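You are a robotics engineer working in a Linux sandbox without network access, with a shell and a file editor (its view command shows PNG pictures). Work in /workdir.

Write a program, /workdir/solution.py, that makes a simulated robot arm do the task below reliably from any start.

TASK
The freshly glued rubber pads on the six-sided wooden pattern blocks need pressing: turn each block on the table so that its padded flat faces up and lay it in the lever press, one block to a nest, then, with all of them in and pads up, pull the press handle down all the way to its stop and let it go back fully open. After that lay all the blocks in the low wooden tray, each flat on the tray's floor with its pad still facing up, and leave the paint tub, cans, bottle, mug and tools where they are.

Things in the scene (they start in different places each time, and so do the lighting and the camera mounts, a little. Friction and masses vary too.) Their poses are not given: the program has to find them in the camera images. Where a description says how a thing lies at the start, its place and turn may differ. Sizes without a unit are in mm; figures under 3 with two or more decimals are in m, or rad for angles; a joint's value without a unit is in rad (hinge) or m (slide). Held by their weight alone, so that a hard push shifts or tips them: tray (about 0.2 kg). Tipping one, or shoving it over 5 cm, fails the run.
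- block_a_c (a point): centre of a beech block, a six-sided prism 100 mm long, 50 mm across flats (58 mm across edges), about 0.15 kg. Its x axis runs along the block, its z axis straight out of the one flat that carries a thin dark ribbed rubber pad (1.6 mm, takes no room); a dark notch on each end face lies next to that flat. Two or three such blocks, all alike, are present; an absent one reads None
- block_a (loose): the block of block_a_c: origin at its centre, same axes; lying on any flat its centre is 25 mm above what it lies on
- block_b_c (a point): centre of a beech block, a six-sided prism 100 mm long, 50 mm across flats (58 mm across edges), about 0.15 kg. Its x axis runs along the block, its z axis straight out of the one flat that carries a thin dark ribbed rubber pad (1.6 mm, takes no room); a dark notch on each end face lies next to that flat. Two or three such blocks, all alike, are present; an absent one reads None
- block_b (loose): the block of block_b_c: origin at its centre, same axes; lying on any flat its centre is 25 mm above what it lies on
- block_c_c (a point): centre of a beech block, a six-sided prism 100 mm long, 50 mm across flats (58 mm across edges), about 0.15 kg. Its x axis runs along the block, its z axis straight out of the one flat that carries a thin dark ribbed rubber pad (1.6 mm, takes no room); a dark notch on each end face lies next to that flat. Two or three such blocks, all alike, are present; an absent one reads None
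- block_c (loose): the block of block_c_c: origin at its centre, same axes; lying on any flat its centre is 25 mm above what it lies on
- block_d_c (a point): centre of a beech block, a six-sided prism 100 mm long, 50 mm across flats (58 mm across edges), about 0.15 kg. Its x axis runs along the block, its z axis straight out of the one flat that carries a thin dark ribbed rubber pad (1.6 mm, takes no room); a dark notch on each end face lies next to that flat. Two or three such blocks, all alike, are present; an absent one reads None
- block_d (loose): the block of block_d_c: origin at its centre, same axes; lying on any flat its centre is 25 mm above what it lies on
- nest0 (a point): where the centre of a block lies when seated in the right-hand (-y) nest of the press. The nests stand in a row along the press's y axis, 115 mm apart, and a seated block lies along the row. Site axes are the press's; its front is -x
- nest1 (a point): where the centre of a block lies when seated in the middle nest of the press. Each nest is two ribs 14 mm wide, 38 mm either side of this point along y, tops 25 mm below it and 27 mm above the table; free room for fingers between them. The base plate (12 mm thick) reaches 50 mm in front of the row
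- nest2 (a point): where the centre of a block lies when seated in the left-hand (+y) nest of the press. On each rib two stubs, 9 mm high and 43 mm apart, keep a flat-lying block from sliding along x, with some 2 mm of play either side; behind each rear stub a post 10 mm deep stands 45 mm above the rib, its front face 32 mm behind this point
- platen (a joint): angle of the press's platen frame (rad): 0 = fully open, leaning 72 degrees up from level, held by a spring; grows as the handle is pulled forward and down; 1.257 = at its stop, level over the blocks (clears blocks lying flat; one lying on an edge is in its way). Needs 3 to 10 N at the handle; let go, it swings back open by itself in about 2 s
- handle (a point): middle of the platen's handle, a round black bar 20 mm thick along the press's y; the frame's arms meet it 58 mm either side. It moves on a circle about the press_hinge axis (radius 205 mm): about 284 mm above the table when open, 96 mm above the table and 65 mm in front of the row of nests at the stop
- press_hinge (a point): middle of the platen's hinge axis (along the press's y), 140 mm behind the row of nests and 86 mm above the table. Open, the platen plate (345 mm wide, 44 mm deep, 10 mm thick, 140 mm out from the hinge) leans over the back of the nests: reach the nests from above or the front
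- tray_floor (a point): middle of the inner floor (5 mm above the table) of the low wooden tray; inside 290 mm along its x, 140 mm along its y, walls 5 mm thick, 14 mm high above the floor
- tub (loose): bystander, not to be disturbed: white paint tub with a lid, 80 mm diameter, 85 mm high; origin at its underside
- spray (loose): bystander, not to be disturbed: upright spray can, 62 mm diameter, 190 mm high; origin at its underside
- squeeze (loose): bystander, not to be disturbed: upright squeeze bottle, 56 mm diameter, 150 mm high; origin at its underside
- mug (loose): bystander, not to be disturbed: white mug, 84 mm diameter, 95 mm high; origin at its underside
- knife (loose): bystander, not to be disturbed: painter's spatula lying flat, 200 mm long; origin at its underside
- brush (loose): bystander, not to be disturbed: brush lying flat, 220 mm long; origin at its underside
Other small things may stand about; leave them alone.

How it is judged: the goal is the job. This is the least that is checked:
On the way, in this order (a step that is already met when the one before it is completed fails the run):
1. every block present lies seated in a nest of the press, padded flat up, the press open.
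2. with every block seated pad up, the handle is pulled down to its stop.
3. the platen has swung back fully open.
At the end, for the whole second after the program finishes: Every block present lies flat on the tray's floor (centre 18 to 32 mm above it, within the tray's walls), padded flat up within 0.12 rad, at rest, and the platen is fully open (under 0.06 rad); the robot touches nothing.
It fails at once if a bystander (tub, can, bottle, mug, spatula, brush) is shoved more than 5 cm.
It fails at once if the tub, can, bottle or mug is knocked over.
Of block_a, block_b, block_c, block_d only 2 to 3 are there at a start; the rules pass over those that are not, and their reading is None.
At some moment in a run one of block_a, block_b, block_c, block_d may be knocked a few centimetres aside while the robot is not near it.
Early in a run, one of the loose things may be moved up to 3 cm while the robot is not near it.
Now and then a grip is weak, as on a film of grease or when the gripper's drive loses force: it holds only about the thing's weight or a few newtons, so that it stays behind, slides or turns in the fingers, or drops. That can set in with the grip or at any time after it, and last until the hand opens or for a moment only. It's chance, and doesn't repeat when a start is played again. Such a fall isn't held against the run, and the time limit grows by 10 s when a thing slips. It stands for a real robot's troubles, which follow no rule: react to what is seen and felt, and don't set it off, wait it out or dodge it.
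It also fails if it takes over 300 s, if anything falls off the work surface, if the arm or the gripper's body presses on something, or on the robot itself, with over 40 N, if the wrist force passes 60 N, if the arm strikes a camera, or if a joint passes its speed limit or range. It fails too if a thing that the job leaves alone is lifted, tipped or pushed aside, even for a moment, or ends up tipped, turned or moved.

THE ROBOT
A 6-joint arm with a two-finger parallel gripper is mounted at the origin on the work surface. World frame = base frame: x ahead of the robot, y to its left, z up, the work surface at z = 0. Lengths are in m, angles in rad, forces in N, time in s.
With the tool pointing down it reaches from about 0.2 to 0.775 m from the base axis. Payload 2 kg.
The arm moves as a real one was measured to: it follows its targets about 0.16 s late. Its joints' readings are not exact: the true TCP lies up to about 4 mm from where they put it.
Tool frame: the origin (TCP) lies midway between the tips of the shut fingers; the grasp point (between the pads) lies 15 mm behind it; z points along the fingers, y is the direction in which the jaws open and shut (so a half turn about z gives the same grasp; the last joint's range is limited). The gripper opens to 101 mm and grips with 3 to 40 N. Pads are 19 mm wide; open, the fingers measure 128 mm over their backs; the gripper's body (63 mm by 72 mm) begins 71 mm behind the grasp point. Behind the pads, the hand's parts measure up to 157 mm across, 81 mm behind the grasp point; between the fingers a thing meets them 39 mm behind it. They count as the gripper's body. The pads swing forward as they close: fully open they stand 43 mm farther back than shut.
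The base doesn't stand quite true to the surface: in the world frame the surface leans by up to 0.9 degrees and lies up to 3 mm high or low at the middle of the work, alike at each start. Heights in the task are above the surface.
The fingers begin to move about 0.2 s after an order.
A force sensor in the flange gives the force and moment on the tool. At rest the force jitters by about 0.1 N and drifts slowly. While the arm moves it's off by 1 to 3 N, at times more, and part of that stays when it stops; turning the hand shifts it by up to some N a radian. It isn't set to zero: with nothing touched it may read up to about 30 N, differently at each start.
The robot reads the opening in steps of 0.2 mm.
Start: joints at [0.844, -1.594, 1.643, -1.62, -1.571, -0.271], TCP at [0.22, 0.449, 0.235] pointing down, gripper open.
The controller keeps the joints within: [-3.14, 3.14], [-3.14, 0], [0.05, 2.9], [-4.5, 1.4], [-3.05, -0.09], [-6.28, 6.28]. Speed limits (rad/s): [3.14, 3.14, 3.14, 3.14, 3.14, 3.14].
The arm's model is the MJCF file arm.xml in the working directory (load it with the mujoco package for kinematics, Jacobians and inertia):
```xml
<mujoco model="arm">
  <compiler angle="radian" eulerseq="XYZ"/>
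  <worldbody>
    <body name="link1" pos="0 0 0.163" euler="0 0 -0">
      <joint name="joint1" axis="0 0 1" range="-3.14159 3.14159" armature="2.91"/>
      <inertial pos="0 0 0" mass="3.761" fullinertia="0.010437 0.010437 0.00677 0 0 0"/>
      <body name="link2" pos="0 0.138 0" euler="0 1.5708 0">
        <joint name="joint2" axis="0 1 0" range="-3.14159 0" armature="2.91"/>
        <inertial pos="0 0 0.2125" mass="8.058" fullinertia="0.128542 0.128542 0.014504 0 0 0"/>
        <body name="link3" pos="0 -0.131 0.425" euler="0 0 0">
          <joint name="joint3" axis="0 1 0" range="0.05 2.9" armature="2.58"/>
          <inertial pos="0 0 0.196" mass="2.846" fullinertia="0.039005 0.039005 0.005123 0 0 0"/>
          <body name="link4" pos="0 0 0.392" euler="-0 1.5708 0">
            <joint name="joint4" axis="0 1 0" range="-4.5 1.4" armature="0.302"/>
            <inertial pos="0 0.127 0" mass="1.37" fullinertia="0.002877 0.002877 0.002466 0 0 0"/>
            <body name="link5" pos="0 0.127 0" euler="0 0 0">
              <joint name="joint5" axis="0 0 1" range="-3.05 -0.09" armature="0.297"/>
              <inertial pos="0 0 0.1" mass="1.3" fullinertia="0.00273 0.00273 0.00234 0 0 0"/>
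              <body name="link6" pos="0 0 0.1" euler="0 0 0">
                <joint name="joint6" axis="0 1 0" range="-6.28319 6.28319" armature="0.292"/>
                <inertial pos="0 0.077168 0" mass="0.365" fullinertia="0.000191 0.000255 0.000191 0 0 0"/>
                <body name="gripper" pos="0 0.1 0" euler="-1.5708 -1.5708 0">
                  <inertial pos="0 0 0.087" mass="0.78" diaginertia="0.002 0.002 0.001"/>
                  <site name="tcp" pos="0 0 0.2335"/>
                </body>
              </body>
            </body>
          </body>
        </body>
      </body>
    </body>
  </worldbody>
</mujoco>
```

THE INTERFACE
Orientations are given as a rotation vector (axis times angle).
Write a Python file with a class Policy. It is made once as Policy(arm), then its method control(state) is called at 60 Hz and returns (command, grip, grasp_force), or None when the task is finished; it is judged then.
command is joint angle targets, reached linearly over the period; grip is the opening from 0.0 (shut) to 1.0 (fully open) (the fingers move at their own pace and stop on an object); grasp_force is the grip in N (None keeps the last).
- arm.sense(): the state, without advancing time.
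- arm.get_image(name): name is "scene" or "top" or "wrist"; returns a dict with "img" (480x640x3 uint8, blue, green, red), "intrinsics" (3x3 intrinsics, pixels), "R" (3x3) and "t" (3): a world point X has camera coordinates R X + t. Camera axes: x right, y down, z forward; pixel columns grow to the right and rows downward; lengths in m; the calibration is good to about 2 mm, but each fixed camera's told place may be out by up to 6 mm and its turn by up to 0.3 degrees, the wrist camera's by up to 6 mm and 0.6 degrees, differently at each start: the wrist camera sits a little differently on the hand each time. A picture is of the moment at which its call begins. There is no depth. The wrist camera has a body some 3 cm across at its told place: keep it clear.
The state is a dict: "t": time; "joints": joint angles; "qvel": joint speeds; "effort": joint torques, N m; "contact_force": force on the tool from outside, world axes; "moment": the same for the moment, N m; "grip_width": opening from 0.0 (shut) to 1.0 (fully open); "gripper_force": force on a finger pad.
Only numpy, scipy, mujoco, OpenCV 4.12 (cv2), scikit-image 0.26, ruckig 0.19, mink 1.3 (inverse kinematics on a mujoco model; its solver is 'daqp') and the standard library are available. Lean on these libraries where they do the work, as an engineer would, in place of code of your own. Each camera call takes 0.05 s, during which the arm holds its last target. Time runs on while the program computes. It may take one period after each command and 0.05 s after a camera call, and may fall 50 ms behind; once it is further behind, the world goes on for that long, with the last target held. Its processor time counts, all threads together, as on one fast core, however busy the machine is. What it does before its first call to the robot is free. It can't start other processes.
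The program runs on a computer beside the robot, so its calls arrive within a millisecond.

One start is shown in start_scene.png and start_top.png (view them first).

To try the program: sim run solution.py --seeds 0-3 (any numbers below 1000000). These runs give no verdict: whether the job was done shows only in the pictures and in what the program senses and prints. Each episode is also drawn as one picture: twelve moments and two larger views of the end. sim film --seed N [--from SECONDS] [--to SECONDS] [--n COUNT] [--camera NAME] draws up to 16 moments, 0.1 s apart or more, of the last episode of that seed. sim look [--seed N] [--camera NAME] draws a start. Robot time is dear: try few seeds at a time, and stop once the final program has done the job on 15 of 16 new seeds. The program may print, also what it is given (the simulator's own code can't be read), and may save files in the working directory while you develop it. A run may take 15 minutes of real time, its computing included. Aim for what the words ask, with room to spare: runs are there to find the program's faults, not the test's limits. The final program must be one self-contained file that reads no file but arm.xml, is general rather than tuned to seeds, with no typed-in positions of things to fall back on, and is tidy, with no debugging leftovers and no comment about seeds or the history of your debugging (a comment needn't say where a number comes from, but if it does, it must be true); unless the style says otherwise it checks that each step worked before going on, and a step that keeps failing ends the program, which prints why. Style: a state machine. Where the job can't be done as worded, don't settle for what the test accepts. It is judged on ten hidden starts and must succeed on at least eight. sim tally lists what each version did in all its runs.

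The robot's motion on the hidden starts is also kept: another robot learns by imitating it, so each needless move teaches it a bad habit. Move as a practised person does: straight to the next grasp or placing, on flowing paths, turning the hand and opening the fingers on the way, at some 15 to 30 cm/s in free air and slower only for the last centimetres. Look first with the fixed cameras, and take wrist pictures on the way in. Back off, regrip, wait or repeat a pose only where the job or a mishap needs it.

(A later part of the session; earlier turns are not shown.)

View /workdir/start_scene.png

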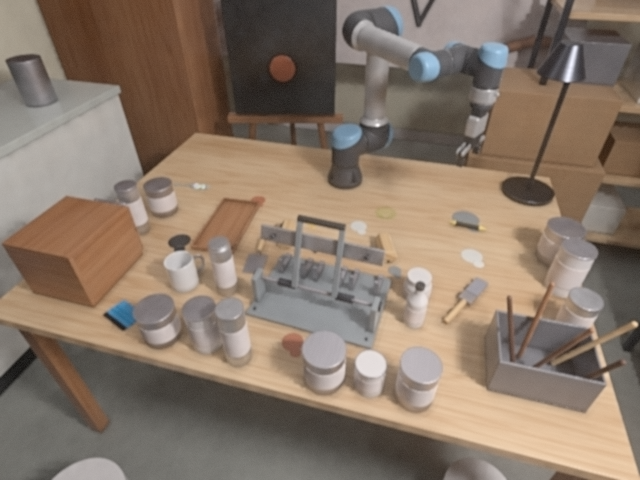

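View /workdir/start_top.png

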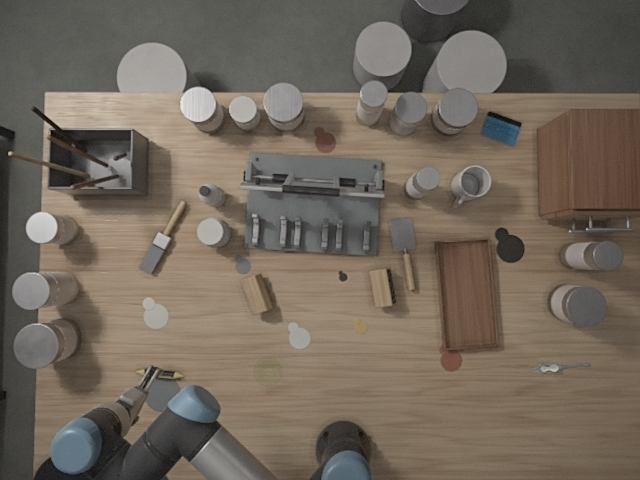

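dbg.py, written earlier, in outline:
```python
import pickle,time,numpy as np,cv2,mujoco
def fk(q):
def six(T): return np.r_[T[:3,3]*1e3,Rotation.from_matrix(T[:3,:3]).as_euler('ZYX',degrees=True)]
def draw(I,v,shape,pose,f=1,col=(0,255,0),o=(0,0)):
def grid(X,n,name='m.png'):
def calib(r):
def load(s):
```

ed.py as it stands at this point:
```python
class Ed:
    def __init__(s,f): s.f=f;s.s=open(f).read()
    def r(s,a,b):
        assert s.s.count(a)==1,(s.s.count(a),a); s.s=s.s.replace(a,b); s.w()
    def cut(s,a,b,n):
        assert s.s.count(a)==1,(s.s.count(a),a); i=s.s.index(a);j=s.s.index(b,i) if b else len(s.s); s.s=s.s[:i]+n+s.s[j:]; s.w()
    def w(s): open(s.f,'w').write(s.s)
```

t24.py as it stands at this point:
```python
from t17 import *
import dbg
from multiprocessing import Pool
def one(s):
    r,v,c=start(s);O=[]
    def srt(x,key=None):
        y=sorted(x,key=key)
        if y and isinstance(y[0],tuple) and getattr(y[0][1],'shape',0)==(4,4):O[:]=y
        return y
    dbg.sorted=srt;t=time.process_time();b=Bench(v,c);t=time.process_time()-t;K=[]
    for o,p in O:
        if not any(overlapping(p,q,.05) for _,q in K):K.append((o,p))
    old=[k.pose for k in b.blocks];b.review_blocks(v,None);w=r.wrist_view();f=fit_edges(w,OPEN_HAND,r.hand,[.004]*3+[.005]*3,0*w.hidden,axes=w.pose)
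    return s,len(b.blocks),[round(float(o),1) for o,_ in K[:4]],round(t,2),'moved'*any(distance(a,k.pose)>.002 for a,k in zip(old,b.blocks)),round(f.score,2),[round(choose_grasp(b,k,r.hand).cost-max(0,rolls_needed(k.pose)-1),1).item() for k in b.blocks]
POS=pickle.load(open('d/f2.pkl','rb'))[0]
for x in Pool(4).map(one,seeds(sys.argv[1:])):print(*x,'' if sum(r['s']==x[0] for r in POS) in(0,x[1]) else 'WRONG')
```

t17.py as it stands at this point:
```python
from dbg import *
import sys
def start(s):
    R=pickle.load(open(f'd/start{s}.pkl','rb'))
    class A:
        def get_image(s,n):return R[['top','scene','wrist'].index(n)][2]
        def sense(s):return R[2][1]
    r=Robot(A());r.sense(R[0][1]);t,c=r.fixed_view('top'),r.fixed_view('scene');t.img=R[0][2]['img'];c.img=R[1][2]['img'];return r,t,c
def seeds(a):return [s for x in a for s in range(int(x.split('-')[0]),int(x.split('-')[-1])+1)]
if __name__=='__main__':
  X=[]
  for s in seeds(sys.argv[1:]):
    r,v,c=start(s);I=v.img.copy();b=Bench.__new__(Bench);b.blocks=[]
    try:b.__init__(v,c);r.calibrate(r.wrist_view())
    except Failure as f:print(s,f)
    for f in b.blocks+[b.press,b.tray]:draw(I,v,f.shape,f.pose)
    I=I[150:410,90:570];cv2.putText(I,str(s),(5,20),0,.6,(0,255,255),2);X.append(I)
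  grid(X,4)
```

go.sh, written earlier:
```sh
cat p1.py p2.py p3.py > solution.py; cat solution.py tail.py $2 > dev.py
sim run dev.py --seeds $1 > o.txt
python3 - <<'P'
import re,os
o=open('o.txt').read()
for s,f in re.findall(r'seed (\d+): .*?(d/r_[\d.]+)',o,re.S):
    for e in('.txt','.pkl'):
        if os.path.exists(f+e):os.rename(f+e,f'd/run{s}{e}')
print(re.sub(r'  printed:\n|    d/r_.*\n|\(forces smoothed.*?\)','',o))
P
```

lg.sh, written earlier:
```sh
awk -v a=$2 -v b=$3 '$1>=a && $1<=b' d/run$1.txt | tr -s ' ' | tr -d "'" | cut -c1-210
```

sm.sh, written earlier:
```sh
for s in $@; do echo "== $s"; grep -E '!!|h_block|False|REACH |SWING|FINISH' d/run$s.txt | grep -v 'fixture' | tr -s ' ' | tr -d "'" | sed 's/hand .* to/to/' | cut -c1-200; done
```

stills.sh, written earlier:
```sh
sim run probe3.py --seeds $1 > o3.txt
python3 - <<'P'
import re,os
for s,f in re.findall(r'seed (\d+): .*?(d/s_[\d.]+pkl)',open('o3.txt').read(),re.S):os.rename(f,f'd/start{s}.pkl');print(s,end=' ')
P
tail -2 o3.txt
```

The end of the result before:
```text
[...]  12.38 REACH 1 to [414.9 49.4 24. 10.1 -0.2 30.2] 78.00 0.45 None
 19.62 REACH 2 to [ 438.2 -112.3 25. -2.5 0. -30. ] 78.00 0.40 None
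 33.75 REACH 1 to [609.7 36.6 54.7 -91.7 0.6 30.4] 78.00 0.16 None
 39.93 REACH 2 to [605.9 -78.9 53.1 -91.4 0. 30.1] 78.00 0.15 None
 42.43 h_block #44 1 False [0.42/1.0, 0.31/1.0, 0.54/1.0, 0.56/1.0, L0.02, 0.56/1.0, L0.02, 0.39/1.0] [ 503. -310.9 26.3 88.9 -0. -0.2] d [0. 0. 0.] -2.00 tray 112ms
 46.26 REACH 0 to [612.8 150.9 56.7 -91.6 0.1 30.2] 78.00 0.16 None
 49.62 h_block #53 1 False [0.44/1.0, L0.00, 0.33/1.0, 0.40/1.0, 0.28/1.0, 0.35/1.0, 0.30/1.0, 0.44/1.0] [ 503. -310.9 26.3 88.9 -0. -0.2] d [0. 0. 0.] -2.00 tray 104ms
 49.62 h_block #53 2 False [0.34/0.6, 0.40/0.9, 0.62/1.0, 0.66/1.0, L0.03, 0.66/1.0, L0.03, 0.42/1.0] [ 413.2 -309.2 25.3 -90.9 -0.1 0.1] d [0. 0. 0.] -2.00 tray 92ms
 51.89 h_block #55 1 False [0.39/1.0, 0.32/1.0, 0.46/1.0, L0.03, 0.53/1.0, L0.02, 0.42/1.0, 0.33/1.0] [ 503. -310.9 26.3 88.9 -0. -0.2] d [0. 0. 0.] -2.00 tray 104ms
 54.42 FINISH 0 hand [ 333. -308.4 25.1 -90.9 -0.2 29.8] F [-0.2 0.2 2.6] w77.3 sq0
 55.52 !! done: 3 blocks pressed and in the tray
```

```bash
cd /workdir && sh lg.sh 102 6.8 10; grep "block #[0-9]* 2 " d/run101.txt | head -4 | tr -s ' '; cat > t25.py <<'E'
from dbg import *
TR,P=load(102);np.set_printoptions(precision=1)
for r in TR[(TR[:,0]>9.5)&(TR[:,0]<10.05)][::2]:print(r[:12])
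np.set_printoptions(precision=3)
X=[]
for s,k in((34,44),(34,53),(102,60),(34,0)):
    TR,P=load(s);p=P[k];v=view(p);f=max([f for f in p['fits'] if 'BLOCK' in f[0] and f[1][1,3]<-.1],key=lambda f:f[2]);pose=f[1]
    eye=(inverse(pose)@v.pose)[:3,3];fa=(TURNS[:,:3,2]@eye-APOTHEM)/np.linalg.norm(eye);g=[[(x,y,APOTHEM) for y in np.linspace(-.008,.008,17)] for x in np.linspace(-.04,.04,21)]
    print(s,k,f[2],block_likeness(v,pose))
    for t,w in zip(TURNS,fa):
        if w>.3:c=v.sample(v.project(transform(pose@t,g)))[0];print('  ',round(w,2),c.mean((0,1)),np.percentile(lightness(c),[25,50,75]),(c[...,1]>.3).mean().round(2),np.median(np.abs(np.diff(c[...,0].mean(1)))).round(3),np.median(abs(np.diff(c[...,0],axis=0))).round(3))
    o=(v.project(pose[:3,3])-40).astype(int);X.append(cv2.resize(v.img[o[1]:o[1]+80,o[0]:o[0]+80],None,fx=5,fy=5,interpolation=2))
grid(X,4)
E
python3 t25.py
```

View /workdir/m.png

```text
 6.82 REACH 1 hand [604.1 204.1 58.8 -91.5 0.9 31.8] F [-0.2 -0. 1.7] w77.3 sq0 to [453.5 85.7 25. 19.8 -0. 30. ] 78.00 0.49 None
 8.40 e_block #10 1 True [0.57/0.6] [449.7 87.8 23.9 20.4 -0.1 60.1] d [-3.8 2.1 -1.1] -2.00 None 8ms
 9.10 e_block #11 1 True [0.53/1.0] [449.1 88. 23.3 20.9 -0.2 59.9] d [-0.6 0.2 -0.5] -2.00 None 8ms
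 9.47 GRASP 1 hand [449.6 86.7 28.2 20.8 -0.1 30. ] F [-0.3 0.4 -0.1] w78.1 sq0
 9.90 CARRY 1 hand [449. 88.8 23.8 20.9 -0.2 30.1] F [-9.6 11.2 33. ] w50.5 sq13
 9.92 !! the hand met something
 9.92 RECOVER 1 hand [449. 89.2 24.1 20.9 -0.2 30.1] F [-8.5 6.7 21.2] w49.7 sq21
 11.83 e_block #15 2 True ['0.38/0.7', '0.48/0.7', 'L0.48'] [ 570.7 -123.9 29.8 91.2 -3.8 124.6] d [-2.3 -3.8 4.8] 0.00 None 14ms
 14.22 e_block #18 2 False ['0.20/1.0'] [ 570.7 -123.9 29.8 91.2 -3.8 124.6] d [0. 0. 0.] 0.00 None 8ms
 14.22 h_block #18 2 False ['0.26/1.0', '0.14/1.0', '0.25/1.0', '0.12/1.0', '0.34/1.0', '0.16/1.0', '0.32/1.0', '0.20/1.0'] [ 570.7 -123.9 29.8 91.2 -3.8 124.6] d [0. 0. 0.] 0.00 None 343ms
 14.78 e_block #19 2 False ['0.31/1.0', 'L0.11'] [ 570.7 -123.9 29.8 91.2 -3.8 124.6] d [0. 0. 0.] 0.00 None 8ms
[  9.5 449.3  87.3  26.   20.9  -0.1  30.    0.3  -0.3   0.2  78.1   0. ]
[  9.6 449.3  87.5  25.1  20.9  -0.2  30.   -0.1   0.1   0.3  78.1   0. ]
[  9.7 449.1  87.9  23.6  20.9  -0.2  30.    0.2   0.    0.4  76.9   0. ]
[  9.7 449.1  88.   23.5  20.9  -0.2  30.   -0.1   0.5   0.2  73.    0. ]
[  9.8 449.1  88.   23.5  20.9  -0.2  30.   -0.    0.4   0.3  68.7   0. ]
[  9.8 449.1  88.   23.4  20.9  -0.2  30.   -0.    0.    0.   64.6   0. ]
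[  9.8 449.1  88.   23.4  20.9  -0.2  30.   -0.2   0.2   0.4  60.3   0. ]
[  9.8 449.1  88.   23.4  20.9  -0.2  30.   -0.1   0.1   0.5  56.    0. ]
[  9.9 449.1  88.2  23.4  20.9  -0.2  30.   -6.3   8.   23.2  52.1   9.5]
[  9.9 449.   89.2  24.1  20.9  -0.2  30.1  -8.5   6.7  21.2  49.7  21.1]
[  9.9 448.9  89.2  24.1  20.9  -0.2  30.1  -5.9   7.7  18.2  49.7  21.4]
[ 10.  448.9  89.3  24.3  20.9  -0.2  30.1  -1.9   6.9   8.   49.5  23.8]
[ 10.  448.8  89.1  24.5  20.9  -0.2  30.1   0.2  -0.3  -1.1  49.5  25. ]
34 44 0.6028715326870764 0.018715853325059203
   0.95 [4.109 0.465 0.179] [4.426 4.555 4.635] 0.76 0.096 0.138
   0.46 [4.368 0.94  0.325] [4.925 4.965 5.008] 1.0 0.011 0.017
   0.47 [4.691 0.762 0.234] [5.216 5.295 5.37 ] 1.0 0.012 0.013
34 53 0.6594707995776787 0.0303038376809306
   0.95 [4.097 0.516 0.202] [4.456 4.565 4.652] 0.91 0.083 0.135
   0.52 [4.457 0.896 0.285] [5.042 5.054 5.071] 1.0 0.011 0.015
   0.41 [4.796 0.741 0.233] [5.365 5.388 5.424] 1.0 0.008 0.01
102 60 0.5915788902298112 0.007704026617306023
   0.96 [4.038 0.437 0.156] [4.28  4.461 4.571] 0.61 0.127 0.203
   0.51 [4.451 0.992 0.3  ] [5.031 5.054 5.076] 1.0 0.016 0.014
   0.43 [4.498 0.843 0.24 ] [5.077 5.096 5.113] 1.0 0.015 0.017
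34 0 0.6887374526754461 0.2818843187916934
   0.97 [4.762 0.739 0.173] [5.329 5.355 5.394] 1.0 0.006 0.011
   0.38 [4.426 0.903 0.251] [4.998 5.024 5.055] 1.0 0.011 0.016
   0.58 [4.116 0.632 0.164] [4.598 4.69  4.761] 1.0 0.065 0.122
```

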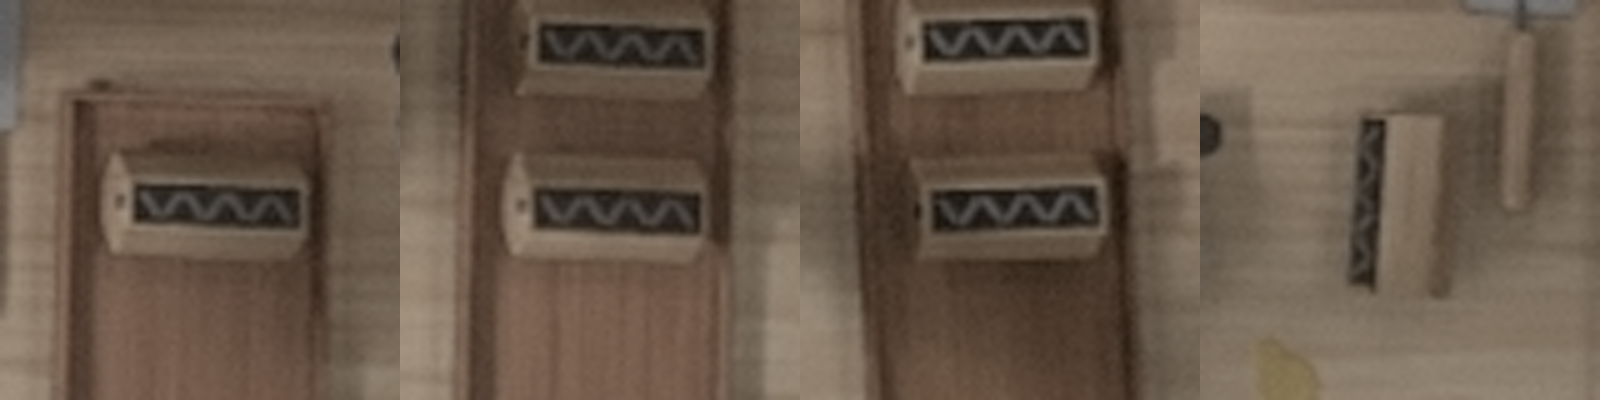

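```bash
cd /workdir && cat > e11.py <<'E'
from ed import Ed
e=Ed('p2.py')
e.r('''        if wood.mean() < (0.4 if weight > 0.75 else 0.75) and roughness > 0.025:
''','''        ribbed = roughness > 0.05 and np.median(lightness(colour)) < lightest - 0.5
        if ribbed or wood.mean() < (0.4 if weight > 0.75 else 0.75) and roughness > 0.025:
''')
e=Ed('p3.py')
e.r('''        while robot.time < deadline and np.linalg.norm(robot.force) < 35:
''','''        while robot.time < deadline:
            strain = np.linalg.norm(robot.force)
''')
e.r('''<= 0.0005 and np.linalg.norm(robot.force) < 11:
                    break
''','''<= 0.0005 and strain < 11:
                    break
            elif strain > 35:
                break
''')
e.r('''            if not block.measured:
                self.dismiss(block)''','''            self.dismiss(block)''')
e.r("if not found and not block.measured and self.bench.dismiss(block):","if not found and self.bench.dismiss(block):")
e.r('''        if fit.score < 0.36:
            return None
''','''        if fit.score < 0.36:
            return None
        block.doubtful = block.doubtful and fit.score * block_likeness(view, fit.pose, hidden) < 0.32
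''')
e.r('''        if not 0.046 < robot.width < 0.061:''','''        if not 0.0475 < robot.width < 0.061:''')
E
python3 e11.py; python3 t24.py 0-40 42-55 100-103 | grep -E "WRONG|moved| 0\.[0-9],|^34|^50"; sh stills.sh 56-79;  python3 t24.py 56-79; python3 t17.py 56-79
```

View /workdir/m.png

```text
2 3 [16.8, 13.5, 8.7, -5.8] 1.31  0.89 [0.3, 0.3, 0.2] 
6 3 [13.8, 10.3, 7.1, -5.8] 1.13  0.87 [0.2, 0.4, 0.2] 
10 3 [13.4, 9.3, 5.8] 1.23  0.92 [0.3, 0.3, 0.3] 
14 3 [10.7, 9.6, 6.8, -4.9] 1.22  0.89 [0.2, 0.3, 0.4] 
15 3 [8.3, 8.0, 6.8] 1.09  0.87 [0.2, 0.2, 0.2] 
16 3 [18.0, 7.8, 6.9, -7.7] 1.08  0.88 [0.3, 0.3, 0.2] 
17 3 [19.7, 14.7, 8.7, -3.5] 1.15  0.89 [0.2, 0.4, 0.3] 
18 3 [7.5, 4.5, 2.0, -4.9] 1.24  0.87 [0.2, 0.4, 0.3] 
22 3 [10.6, 10.0, 3.7, -5.7] 1.2  0.91 [0.4, 0.4, 0.3] 
27 3 [13.5, 9.2, 7.1, -5.7] 1.23  0.83 [0.4, 0.3, 0.3] 
29 3 [15.3, 11.8, 10.2, -5.9] 1.29  0.92 [0.3, 0.3, 0.3] 
30 3 [13.3, 8.3, 4.2, -5.6] 1.22  0.9 [0.2, 0.3, 0.3] 
31 3 [6.2, 5.3, -1.4, -6.3] 1.11  0.88 [0.2, 0.3, 0.2] WRONG
34 3 [5.0, 4.4, 2.3, -6.8] 1.05  0.88 [0.3, 0.3, 0.2] 
39 3 [10.5, 7.6, 5.4, -4.6] 1.19  0.9 [0.3, 0.3, 0.2] 
42 3 [16.6, 13.7, -1.5, -3.4] 1.19  0.84 [0.3, 0.3, 0.2] WRONG
45 3 [14.1, 5.0, 4.2, -7.2] 1.16  0.87 [0.3, 0.4, 0.2] 
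46 3 [17.0, 8.7, 2.8, -7.4] 1.19  0.87 [0.3, 0.3, 0.4] 
48 3 [12.8, 7.3, 0.6, -7.2] 1.23  0.83 [0.3, 0.4, 0.3] 
50 2 [5.6, 0.3] 1.06  0.9 [0.3, 0.3] 
51 3 [15.1, 3.4, 2.8, -6.4] 1.22  0.87 [0.2, 0.3, 0.3] 
53 3 [15.6, 11.8, 6.1, -7.2] 1.18  0.85 [0.2, 0.2, 0.2] 
55 3 [11.6, 7.9, 6.6, -7.4] 1.16  0.83 [0.3, 0.3, 0.3] 
101 3 [10.8, 10.4, -1.9] 1.18  0.89 [0.3, 0.3, 0.8] WRONG
102 3 [12.4, 7.7, 2.1, -5.7] 1.24  0.87 [0.3, 0.2, 0.3] 
56 57 58 59 60 61 62 63 64 65 66 67 68 69 70 71 72 73 74 75 76 77 78 79     d/s_1799223698.793247.pkl
24 run
56 3 [20.6, 11.0, -0.6, -1.2] 1.27  0.82 [0.4, 0.3, 0.2] 
57 3 [18.7, 10.4, 8.8, -5.1] 1.14  0.89 [0.3, 0.2, 0.3] 
58 2 [7.6, 4.7, -6.3, -6.7] 1.24  0.84 [0.3, 0.3] 
59 3 [7.9, 6.4, 1.5, -6.7] 1.19  0.86 [0.3, 0.3, 0.3] 
60 2 [8.4, 5.2, -2.4, -6.5] 1.13  0.88 [0.3, 0.3] 
61 3 [16.4, 13.0, 12.1, -4.3] 1.19  0.9 [0.3, 0.4, 0.4] 
62 3 [15.8, 14.0, 7.9, -6.9] 1.26  0.88 [0.3, 0.2, 0.2] 
63 2 [14.0, 8.1, -3.7, -5.8] 1.25  0.92 [0.3, 0.3] 
64 2 [12.0, 4.6, -6.4] 1.2  0.88 [0.2, 0.3] 
65 2 [13.8, 8.4, -3.8, -6.0] 1.24  0.92 [0.3, 1.0] 
66 3 [13.6, 8.0, 4.9] 1.22  0.86 [0.3, 0.3, 0.2] 
67 3 [15.8, 15.5, 6.0, -4.3] 1.22  0.87 [0.2, 0.3, 0.3] 
68 2 [12.8, 9.8, -4.5, -6.0] 1.09  0.87 [0.3, 0.4] 
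69 2 [11.7, 1.3, -6.0] 1.16  0.87 [0.2, 0.3] 
70 3 [8.3, 7.1, 5.0, -5.8] 1.13  0.87 [0.2, 0.2, 0.4] 
71 2 [8.4, 5.1, -6.0] 1.27  0.87 [0.3, 0.2] 
72 3 [15.5, 12.3, 7.2, -1.9] 1.21  0.88 [0.2, 0.3, 0.3] 
73 2 [16.9, 10.6, -5.1, -7.0] 1.16  0.89 [0.3, 0.2] 
74 2 [13.8, 2.8, -6.1] 1.16  0.84 [0.2, 0.3] 
75 2 [17.8, 7.9, -4.6] 1.22  0.89 [0.2, 0.3] 
76 2 [11.2, 5.0, -5.3, -6.6] 1.26  0.86 [0.2, 0.2] 
77 2 [7.8, 7.6] 1.16  0.86 [0.2, 0.2] 
78 3 [16.7, 9.8, 8.9, -2.7] 1.16  0.89 [0.4, 0.3, 1.3] 
79 3 [10.2, 5.8, 5.0] 1.23  0.9 [0.2, 0.4, 0.3]
```

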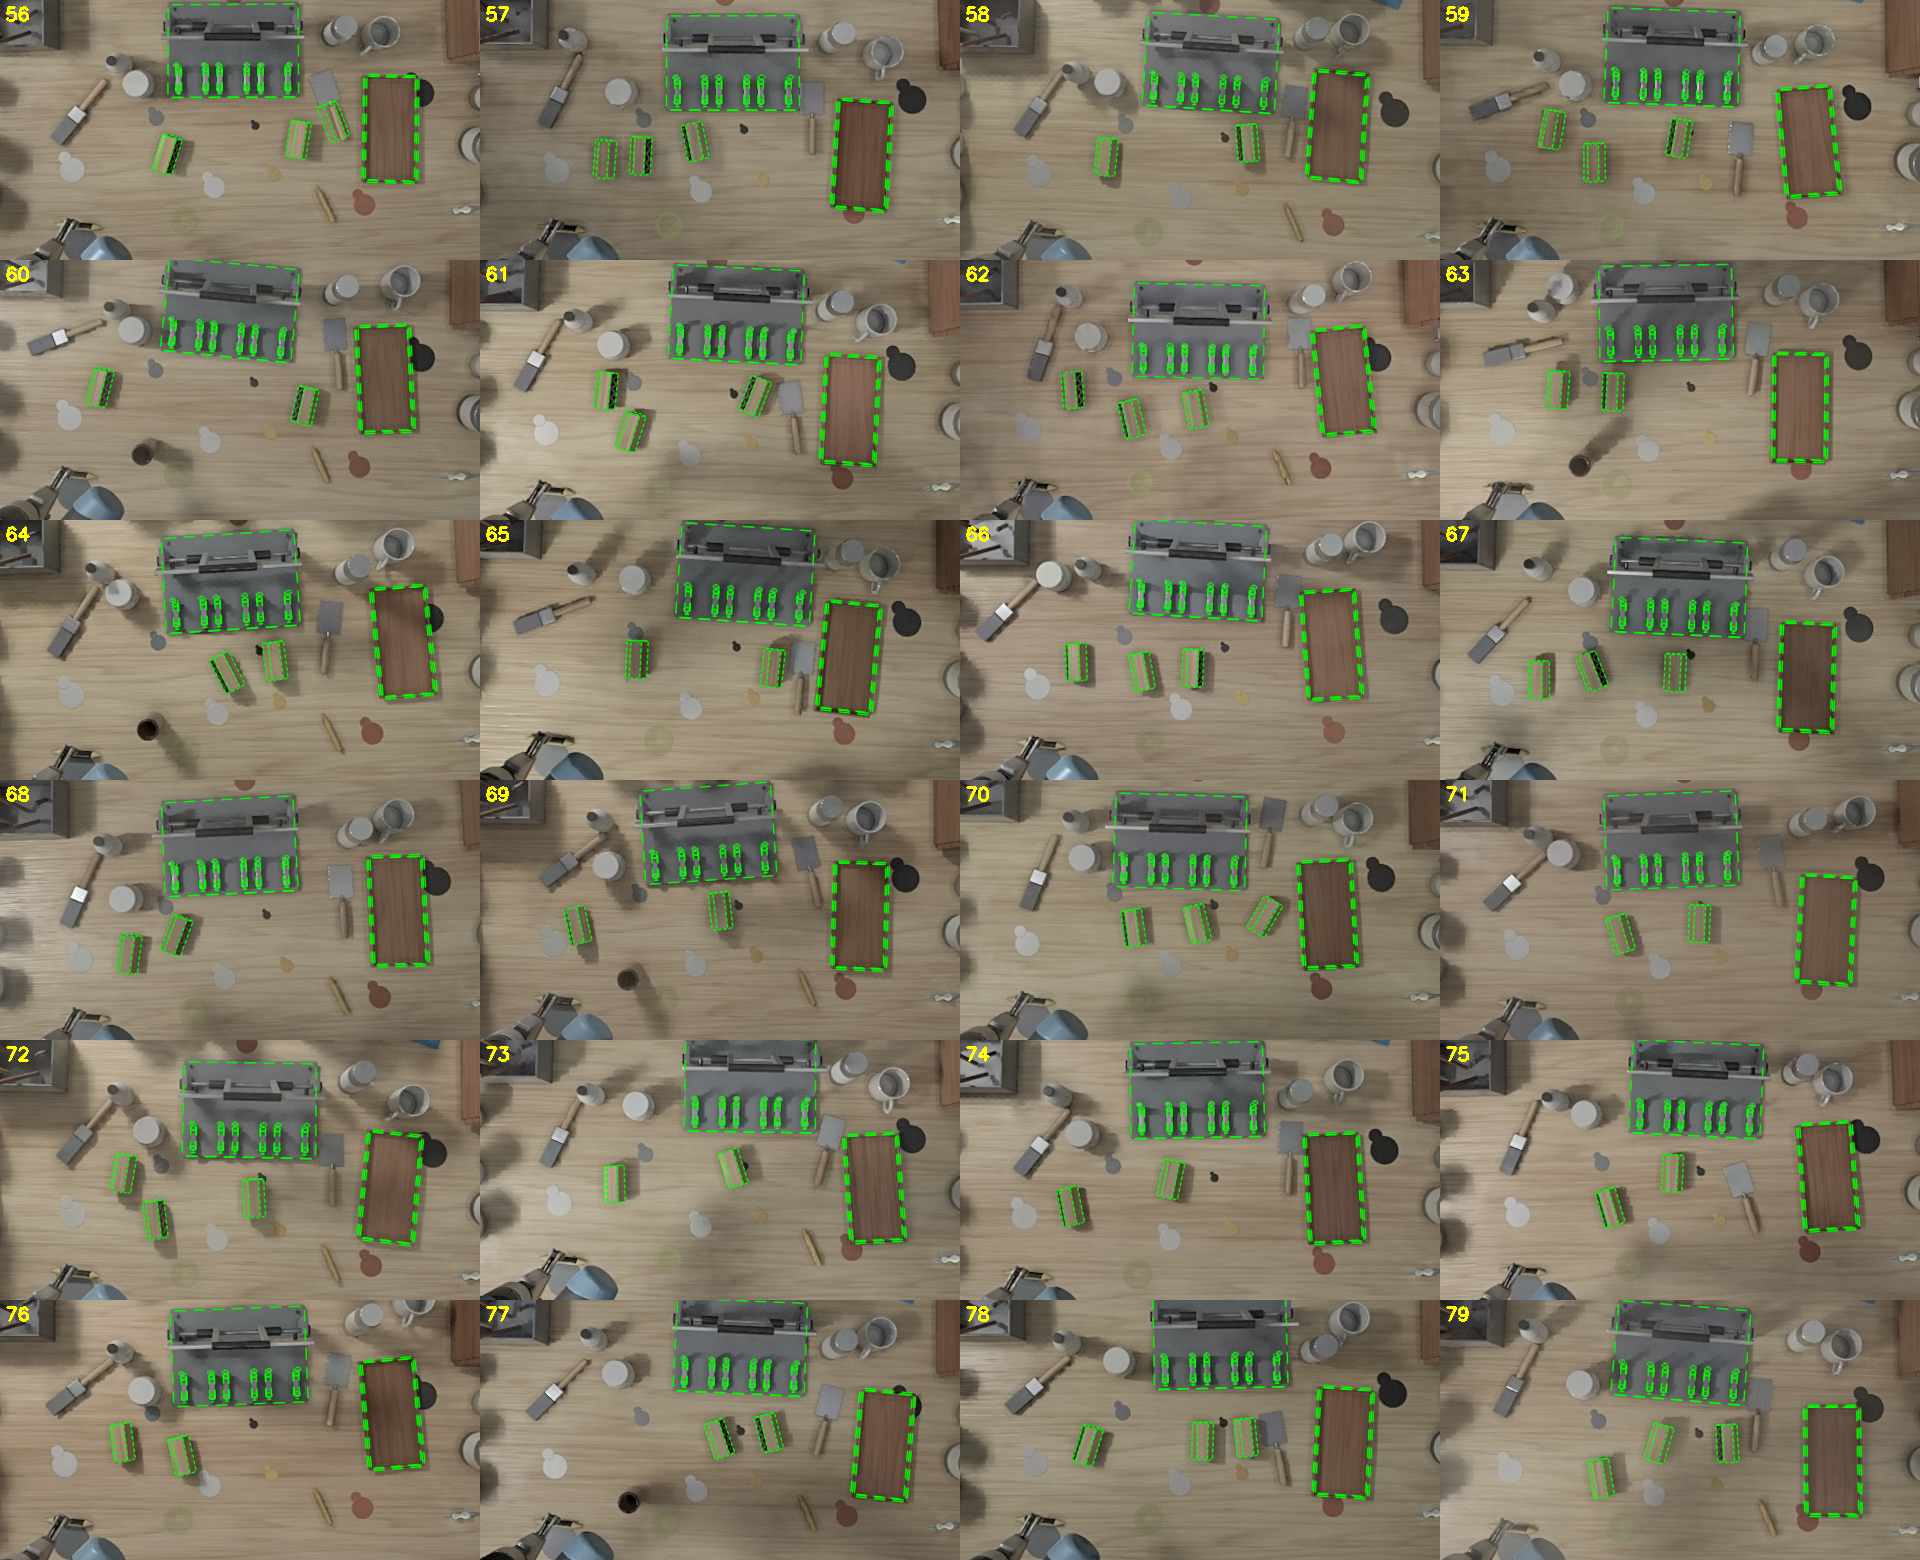

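```bash
cd /workdir && cat > e12.py <<'E'
from ed import Ed
e=Ed('p3.py')
e.r('''        self.clutter = Clutter()
''','''        self.clutter = Clutter()
        for block in [block for block in self.blocks if block.doubtful]:
            self.clutter.update(top, scene, self.modelled(but=block))
            if self.clutter.tool_at(block.pose):
                self.dismiss(block)
''')
e.r('''    def modelled(self):
        return [self.press_corners(), self.tray.corners] + [block.corners for block in self.blocks]''','''    def modelled(self, but=None):
        return [self.press_corners(), self.tray.corners] + [block.corners for block in self.blocks if block is not but]''')
e=Ed('p2.py')
e.r('''    def update(self, top''','''    def tool_at(self, pose):
        near = self.points[np.linalg.norm(self.points[:, :2] - pose[:2, 3], axis=1) < 0.02]
        return len(near) > 0 and near[:, 2].max() < 2 * self.LOW

    def update(self, top''')
E
python3 e12.py; python3 t24.py 56 31 42 48 50 59 69 101; sh go.sh 56,57,65,78; sh sm.sh 56 57 65 78; sim tally | tail -7
```

```text
what might have been a third block is none
what might have been a third block is none
56 2 [20.6, 11.0, -0.6, -1.2] 1.3  0.82 [0.4, 0.3] 
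31 3 [6.2, 5.3, -1.4, -6.3] 1.33  0.88 [0.2, 0.3, 0.2] WRONG
42 2 [16.6, 13.7, -1.5, -3.4] 1.24  0.84 [0.3, 0.3] 
48 3 [12.8, 7.3, 0.6, -7.2] 1.36  0.83 [0.3, 0.4, 0.3] 
50 2 [5.6, 0.3] 1.24  0.9 [0.3, 0.3] 
59 3 [7.9, 6.4, 1.5, -6.7] 1.27  0.86 [0.3, 0.3, 0.3] 
69 2 [11.7, 1.3, -6.0] 1.34  0.87 [0.2, 0.3] 
101 3 [10.8, 10.4, -1.9] 1.34  0.89 [0.3, 0.3, 0.8] WRONG
seed 56: ran (43.13 s, 1.05 s of it while the program computed)
  peaks : {'wrist_N': 33.93, 'joint_speed': 0.52}
    what might have been a third block is none
    41.8 s: done: 2 blocks pressed and in the tray
seed 57: ran (54.37 s, 0.83 s of it while the program computed)
  peaks : {'wrist_N': 30.61, 'joint_speed': 0.57}
    53.1 s: done: 3 blocks pressed and in the tray
seed 65: ran (55.11 s, 1.36 s of it while the program computed)
  peaks : {'wrist_N': 32.24, 'joint_speed': 0.59}
    8.6 s: the block slipped out of the fingers
    53.8 s: done: 2 blocks pressed and in the tray
seed 78: ran (64.51 s, 0.94 s of it while the program computed)
  peaks : {'wrist_N': 34.74, 'joint_speed': 0.56}
    63.2 s: done: 3 blocks pressed and in the tray
seed 56 drawn, picture: /workdir/pics/film_121_56.png
seed 57 drawn, picture: /workdir/pics/film_121_57.png
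seed 65 drawn, picture: /workdir/pics/film_121_65.png
seed 78 drawn, picture: /workdir/pics/film_121_78.png
4 run

== 56
 1.01 REACH 0 to [402.2 248.6 26.5 -18.7 -0.1 30.1] 78.00 0.37 None
 6.92 REACH 1 to [ 432.2 -117.1 25. -10.9 0. -30. ] 78.00 1.44 None
 8.53 e_block #11 1 False [0.41/0.8, L0.22] [ 432.2 -117.1 25. 169.1 -0. 120. ] d [0. 0. 0.] 0.00 None 7ms
 8.53 h_block #11 1 True [0.77/0.6, L0.25, 0.58/0.4, 0.25/0.5, 0.13/0.5, 0.40/0.7, 0.19/0.8, 0.20/0.9] [ 432.6 -142.1 24.6 169.1 -0. 120.3] d [ 0.4 -25. -0.4] 0.00 None 302ms
 14.45 SWING 1 to [ 430.7 -145.1 22.5 -10.8 0. -29.8] 78.00 0.00 None
 27.03 REACH 0 to [604.6 173.6 57.2 -91.5 0.8 30.6] 78.00 0.15 None
 34.03 REACH 1 to [599.7 -57. 53. -91.6 0. 30.3] 78.00 0.16 None
 40.78 FINISH 1 hand [ 427.5 -375.4 25.3 -92.6 -0.1 29.9] F [-0.3 0.5 2.2] w75.6 sq0
 41.83 !! done: 2 blocks pressed and in the tray
== 57
 1.03 REACH 2 to [395.9 381.7 26.9 -2.2 -0.1 -30. ] 78.00 1.29 None
 5.80 SWING 2 to [394.6 404.8 31. -2.5 -0.2 -29.4] 78.00 0.00 None
 11.05 REACH 1 to [441.6 136.5 24.9 10.8 -0. -29.7] 78.00 0.45 None
 17.40 REACH 0 to [404.8 284.8 25.6 -3. -0. 29.9] 78.00 0.38 None
 31.65 REACH 1 to [574.6 29.4 54.2 89. -0.5 -30.4] 78.00 0.15 None
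 37.68 REACH 0 to [572. -85.6 52.3 89. -0.4 -30.4] 78.00 0.17 None
 44.17 REACH 2 to [576.3 144.4 56.2 88.7 -0.6 -30.3] 78.00 0.16 None
 51.97 FINISH 2 hand [ 319.5 -317.2 24.7 84.9 0.3 -29.8] F [-0.1 -0.3 2.3] w77.3 sq0
 53.07 !! done: 3 blocks pressed and in the tray
== 65
 0.93 REACH 0 to [436. 275.1 27.1 -0.9 -0.2 29.9] 78.00 2.28 None
 5.88 SWING 0 to [432.1 274.4 29.2 -0.6 -0.6 29.9] 78.00 1.00 None
 8.60 !! the block slipped out of the fingers
 10.25 h_block #11 0 True [0.58/1.0, 0.58/1.0, L0.70, 0.36/1.0, 0.29/0.5, 0.09/0.8, 0.15/0.6, 0.06/0.8] [433.2 279.5 25.6 -1.5 -0.4 119.9] d [ 1.9 3.7 -15.9] -1.43 None 540ms
 10.25 REACH 0 to [433.2 279.5 25.6 -1.5 -0.4 29.9] 78.00 1.00 None
 15.75 SWING 0 to [431.8 281.8 29.4 -2.5 -0.1 30.2] 78.00 0.00 None
 20.87 REACH 1 to [392.8 -94.2 24.9 -5.6 0. 30. ] 78.00 1.15 None
 27.77 SWING 1 to [407.3 -39.8 22.9 -5.5 -0.5 -29.9] 78.00 0.00 None
 40.61 REACH 0 to [596.8 99.8 55.4 -92.2 0.8 30.6] 78.00 0.16 None
 47.08 REACH 1 to [ 585.6 -132. 51.6 -92.8 -0.1 30.5] 78.00 0.17 None
 52.77 FINISH 1 hand [ 417.9 -303.6 27.9 -95.5 0.1 30.1] F [-0.1 -0.5 1.7] w75.2 sq0
 53.81 !! done: 2 blocks pressed and in the tray
== 78
 1.06 REACH 0 to [415.3 370.9 26.5 -17.7 -0. -30.1] 78.00 0.36 None
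 6.81 REACH 1 to [424.3 58. 24.9 -2.1 0. -30. ] 78.00 1.38 None
 12.71 SWING 1 to [423.6 55.3 24.4 -1.7 -0.1 -30.3] 78.00 0.00 None
 17.89 REACH 2 to [434.5 -59.1 23.7 4.4 -0.3 -29.9] 78.00 2.41 None
 24.21 SWING 2 to [409.3 -20.5 23.6 4.3 -0.2 -30. ] 78.00 1.00 None
 28.76 SWING 2 to [409.7 -23. 23.2 4.3 -0.3 -30.4] 78.00 0.00 None
 41.74 REACH 1 to [617. 6.2 54. -89.4 0.3 30.2] 78.00 0.15 None
 47.79 REACH 2 to [ 618.7 -108.8 52.7 -89.1 0.1 30.2] 78.00 0.17 None
 54.11 REACH 0 to [615.3 121.2 55.9 -89.5 0.3 30.3] 78.00 0.17 None
 62.11 FINISH 0 hand [ 335.5 -321. 24.9 -94.2 -0.3 29.5] F [-0. -0.2 2.1] w77.3 sq0
 63.21 !! done: 3 blocks pressed and in the tray
version 9, dev.py: 4 runs, on seeds 14-17; peak wrist force 51 N, highest fall 1 mm, largest shift of a thing to be left alone 0 mm
version 10, dev.py: 4 runs, on seeds 12,15,18-19; peak wrist force 33 N, highest fall 0 mm, largest shift of a thing to be left alone 0 mm
version 11, solution.py: 4 runs, on seeds 100-103; peak wrist force 33 N, highest fall 0 mm, largest shift of a thing to be left alone 0 mm
version 12, dev.py: 4 runs, on seeds 34,100-102; peak wrist force 33 N, highest fall 0 mm, largest shift of a thing to be left alone 0 mm
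version 13, probe3.py: 24 runs, on seeds 56-79; peak wrist force 0 N, highest fall 0 mm, largest shift of a thing to be left alone 0 mm
version 14, dev.py: 4 runs, on seeds 56-57,65,78; peak wrist force 35 N, highest fall 0 mm, largest shift of a thing to be left alone 0 mm
The program as it stands hasn't run.
```

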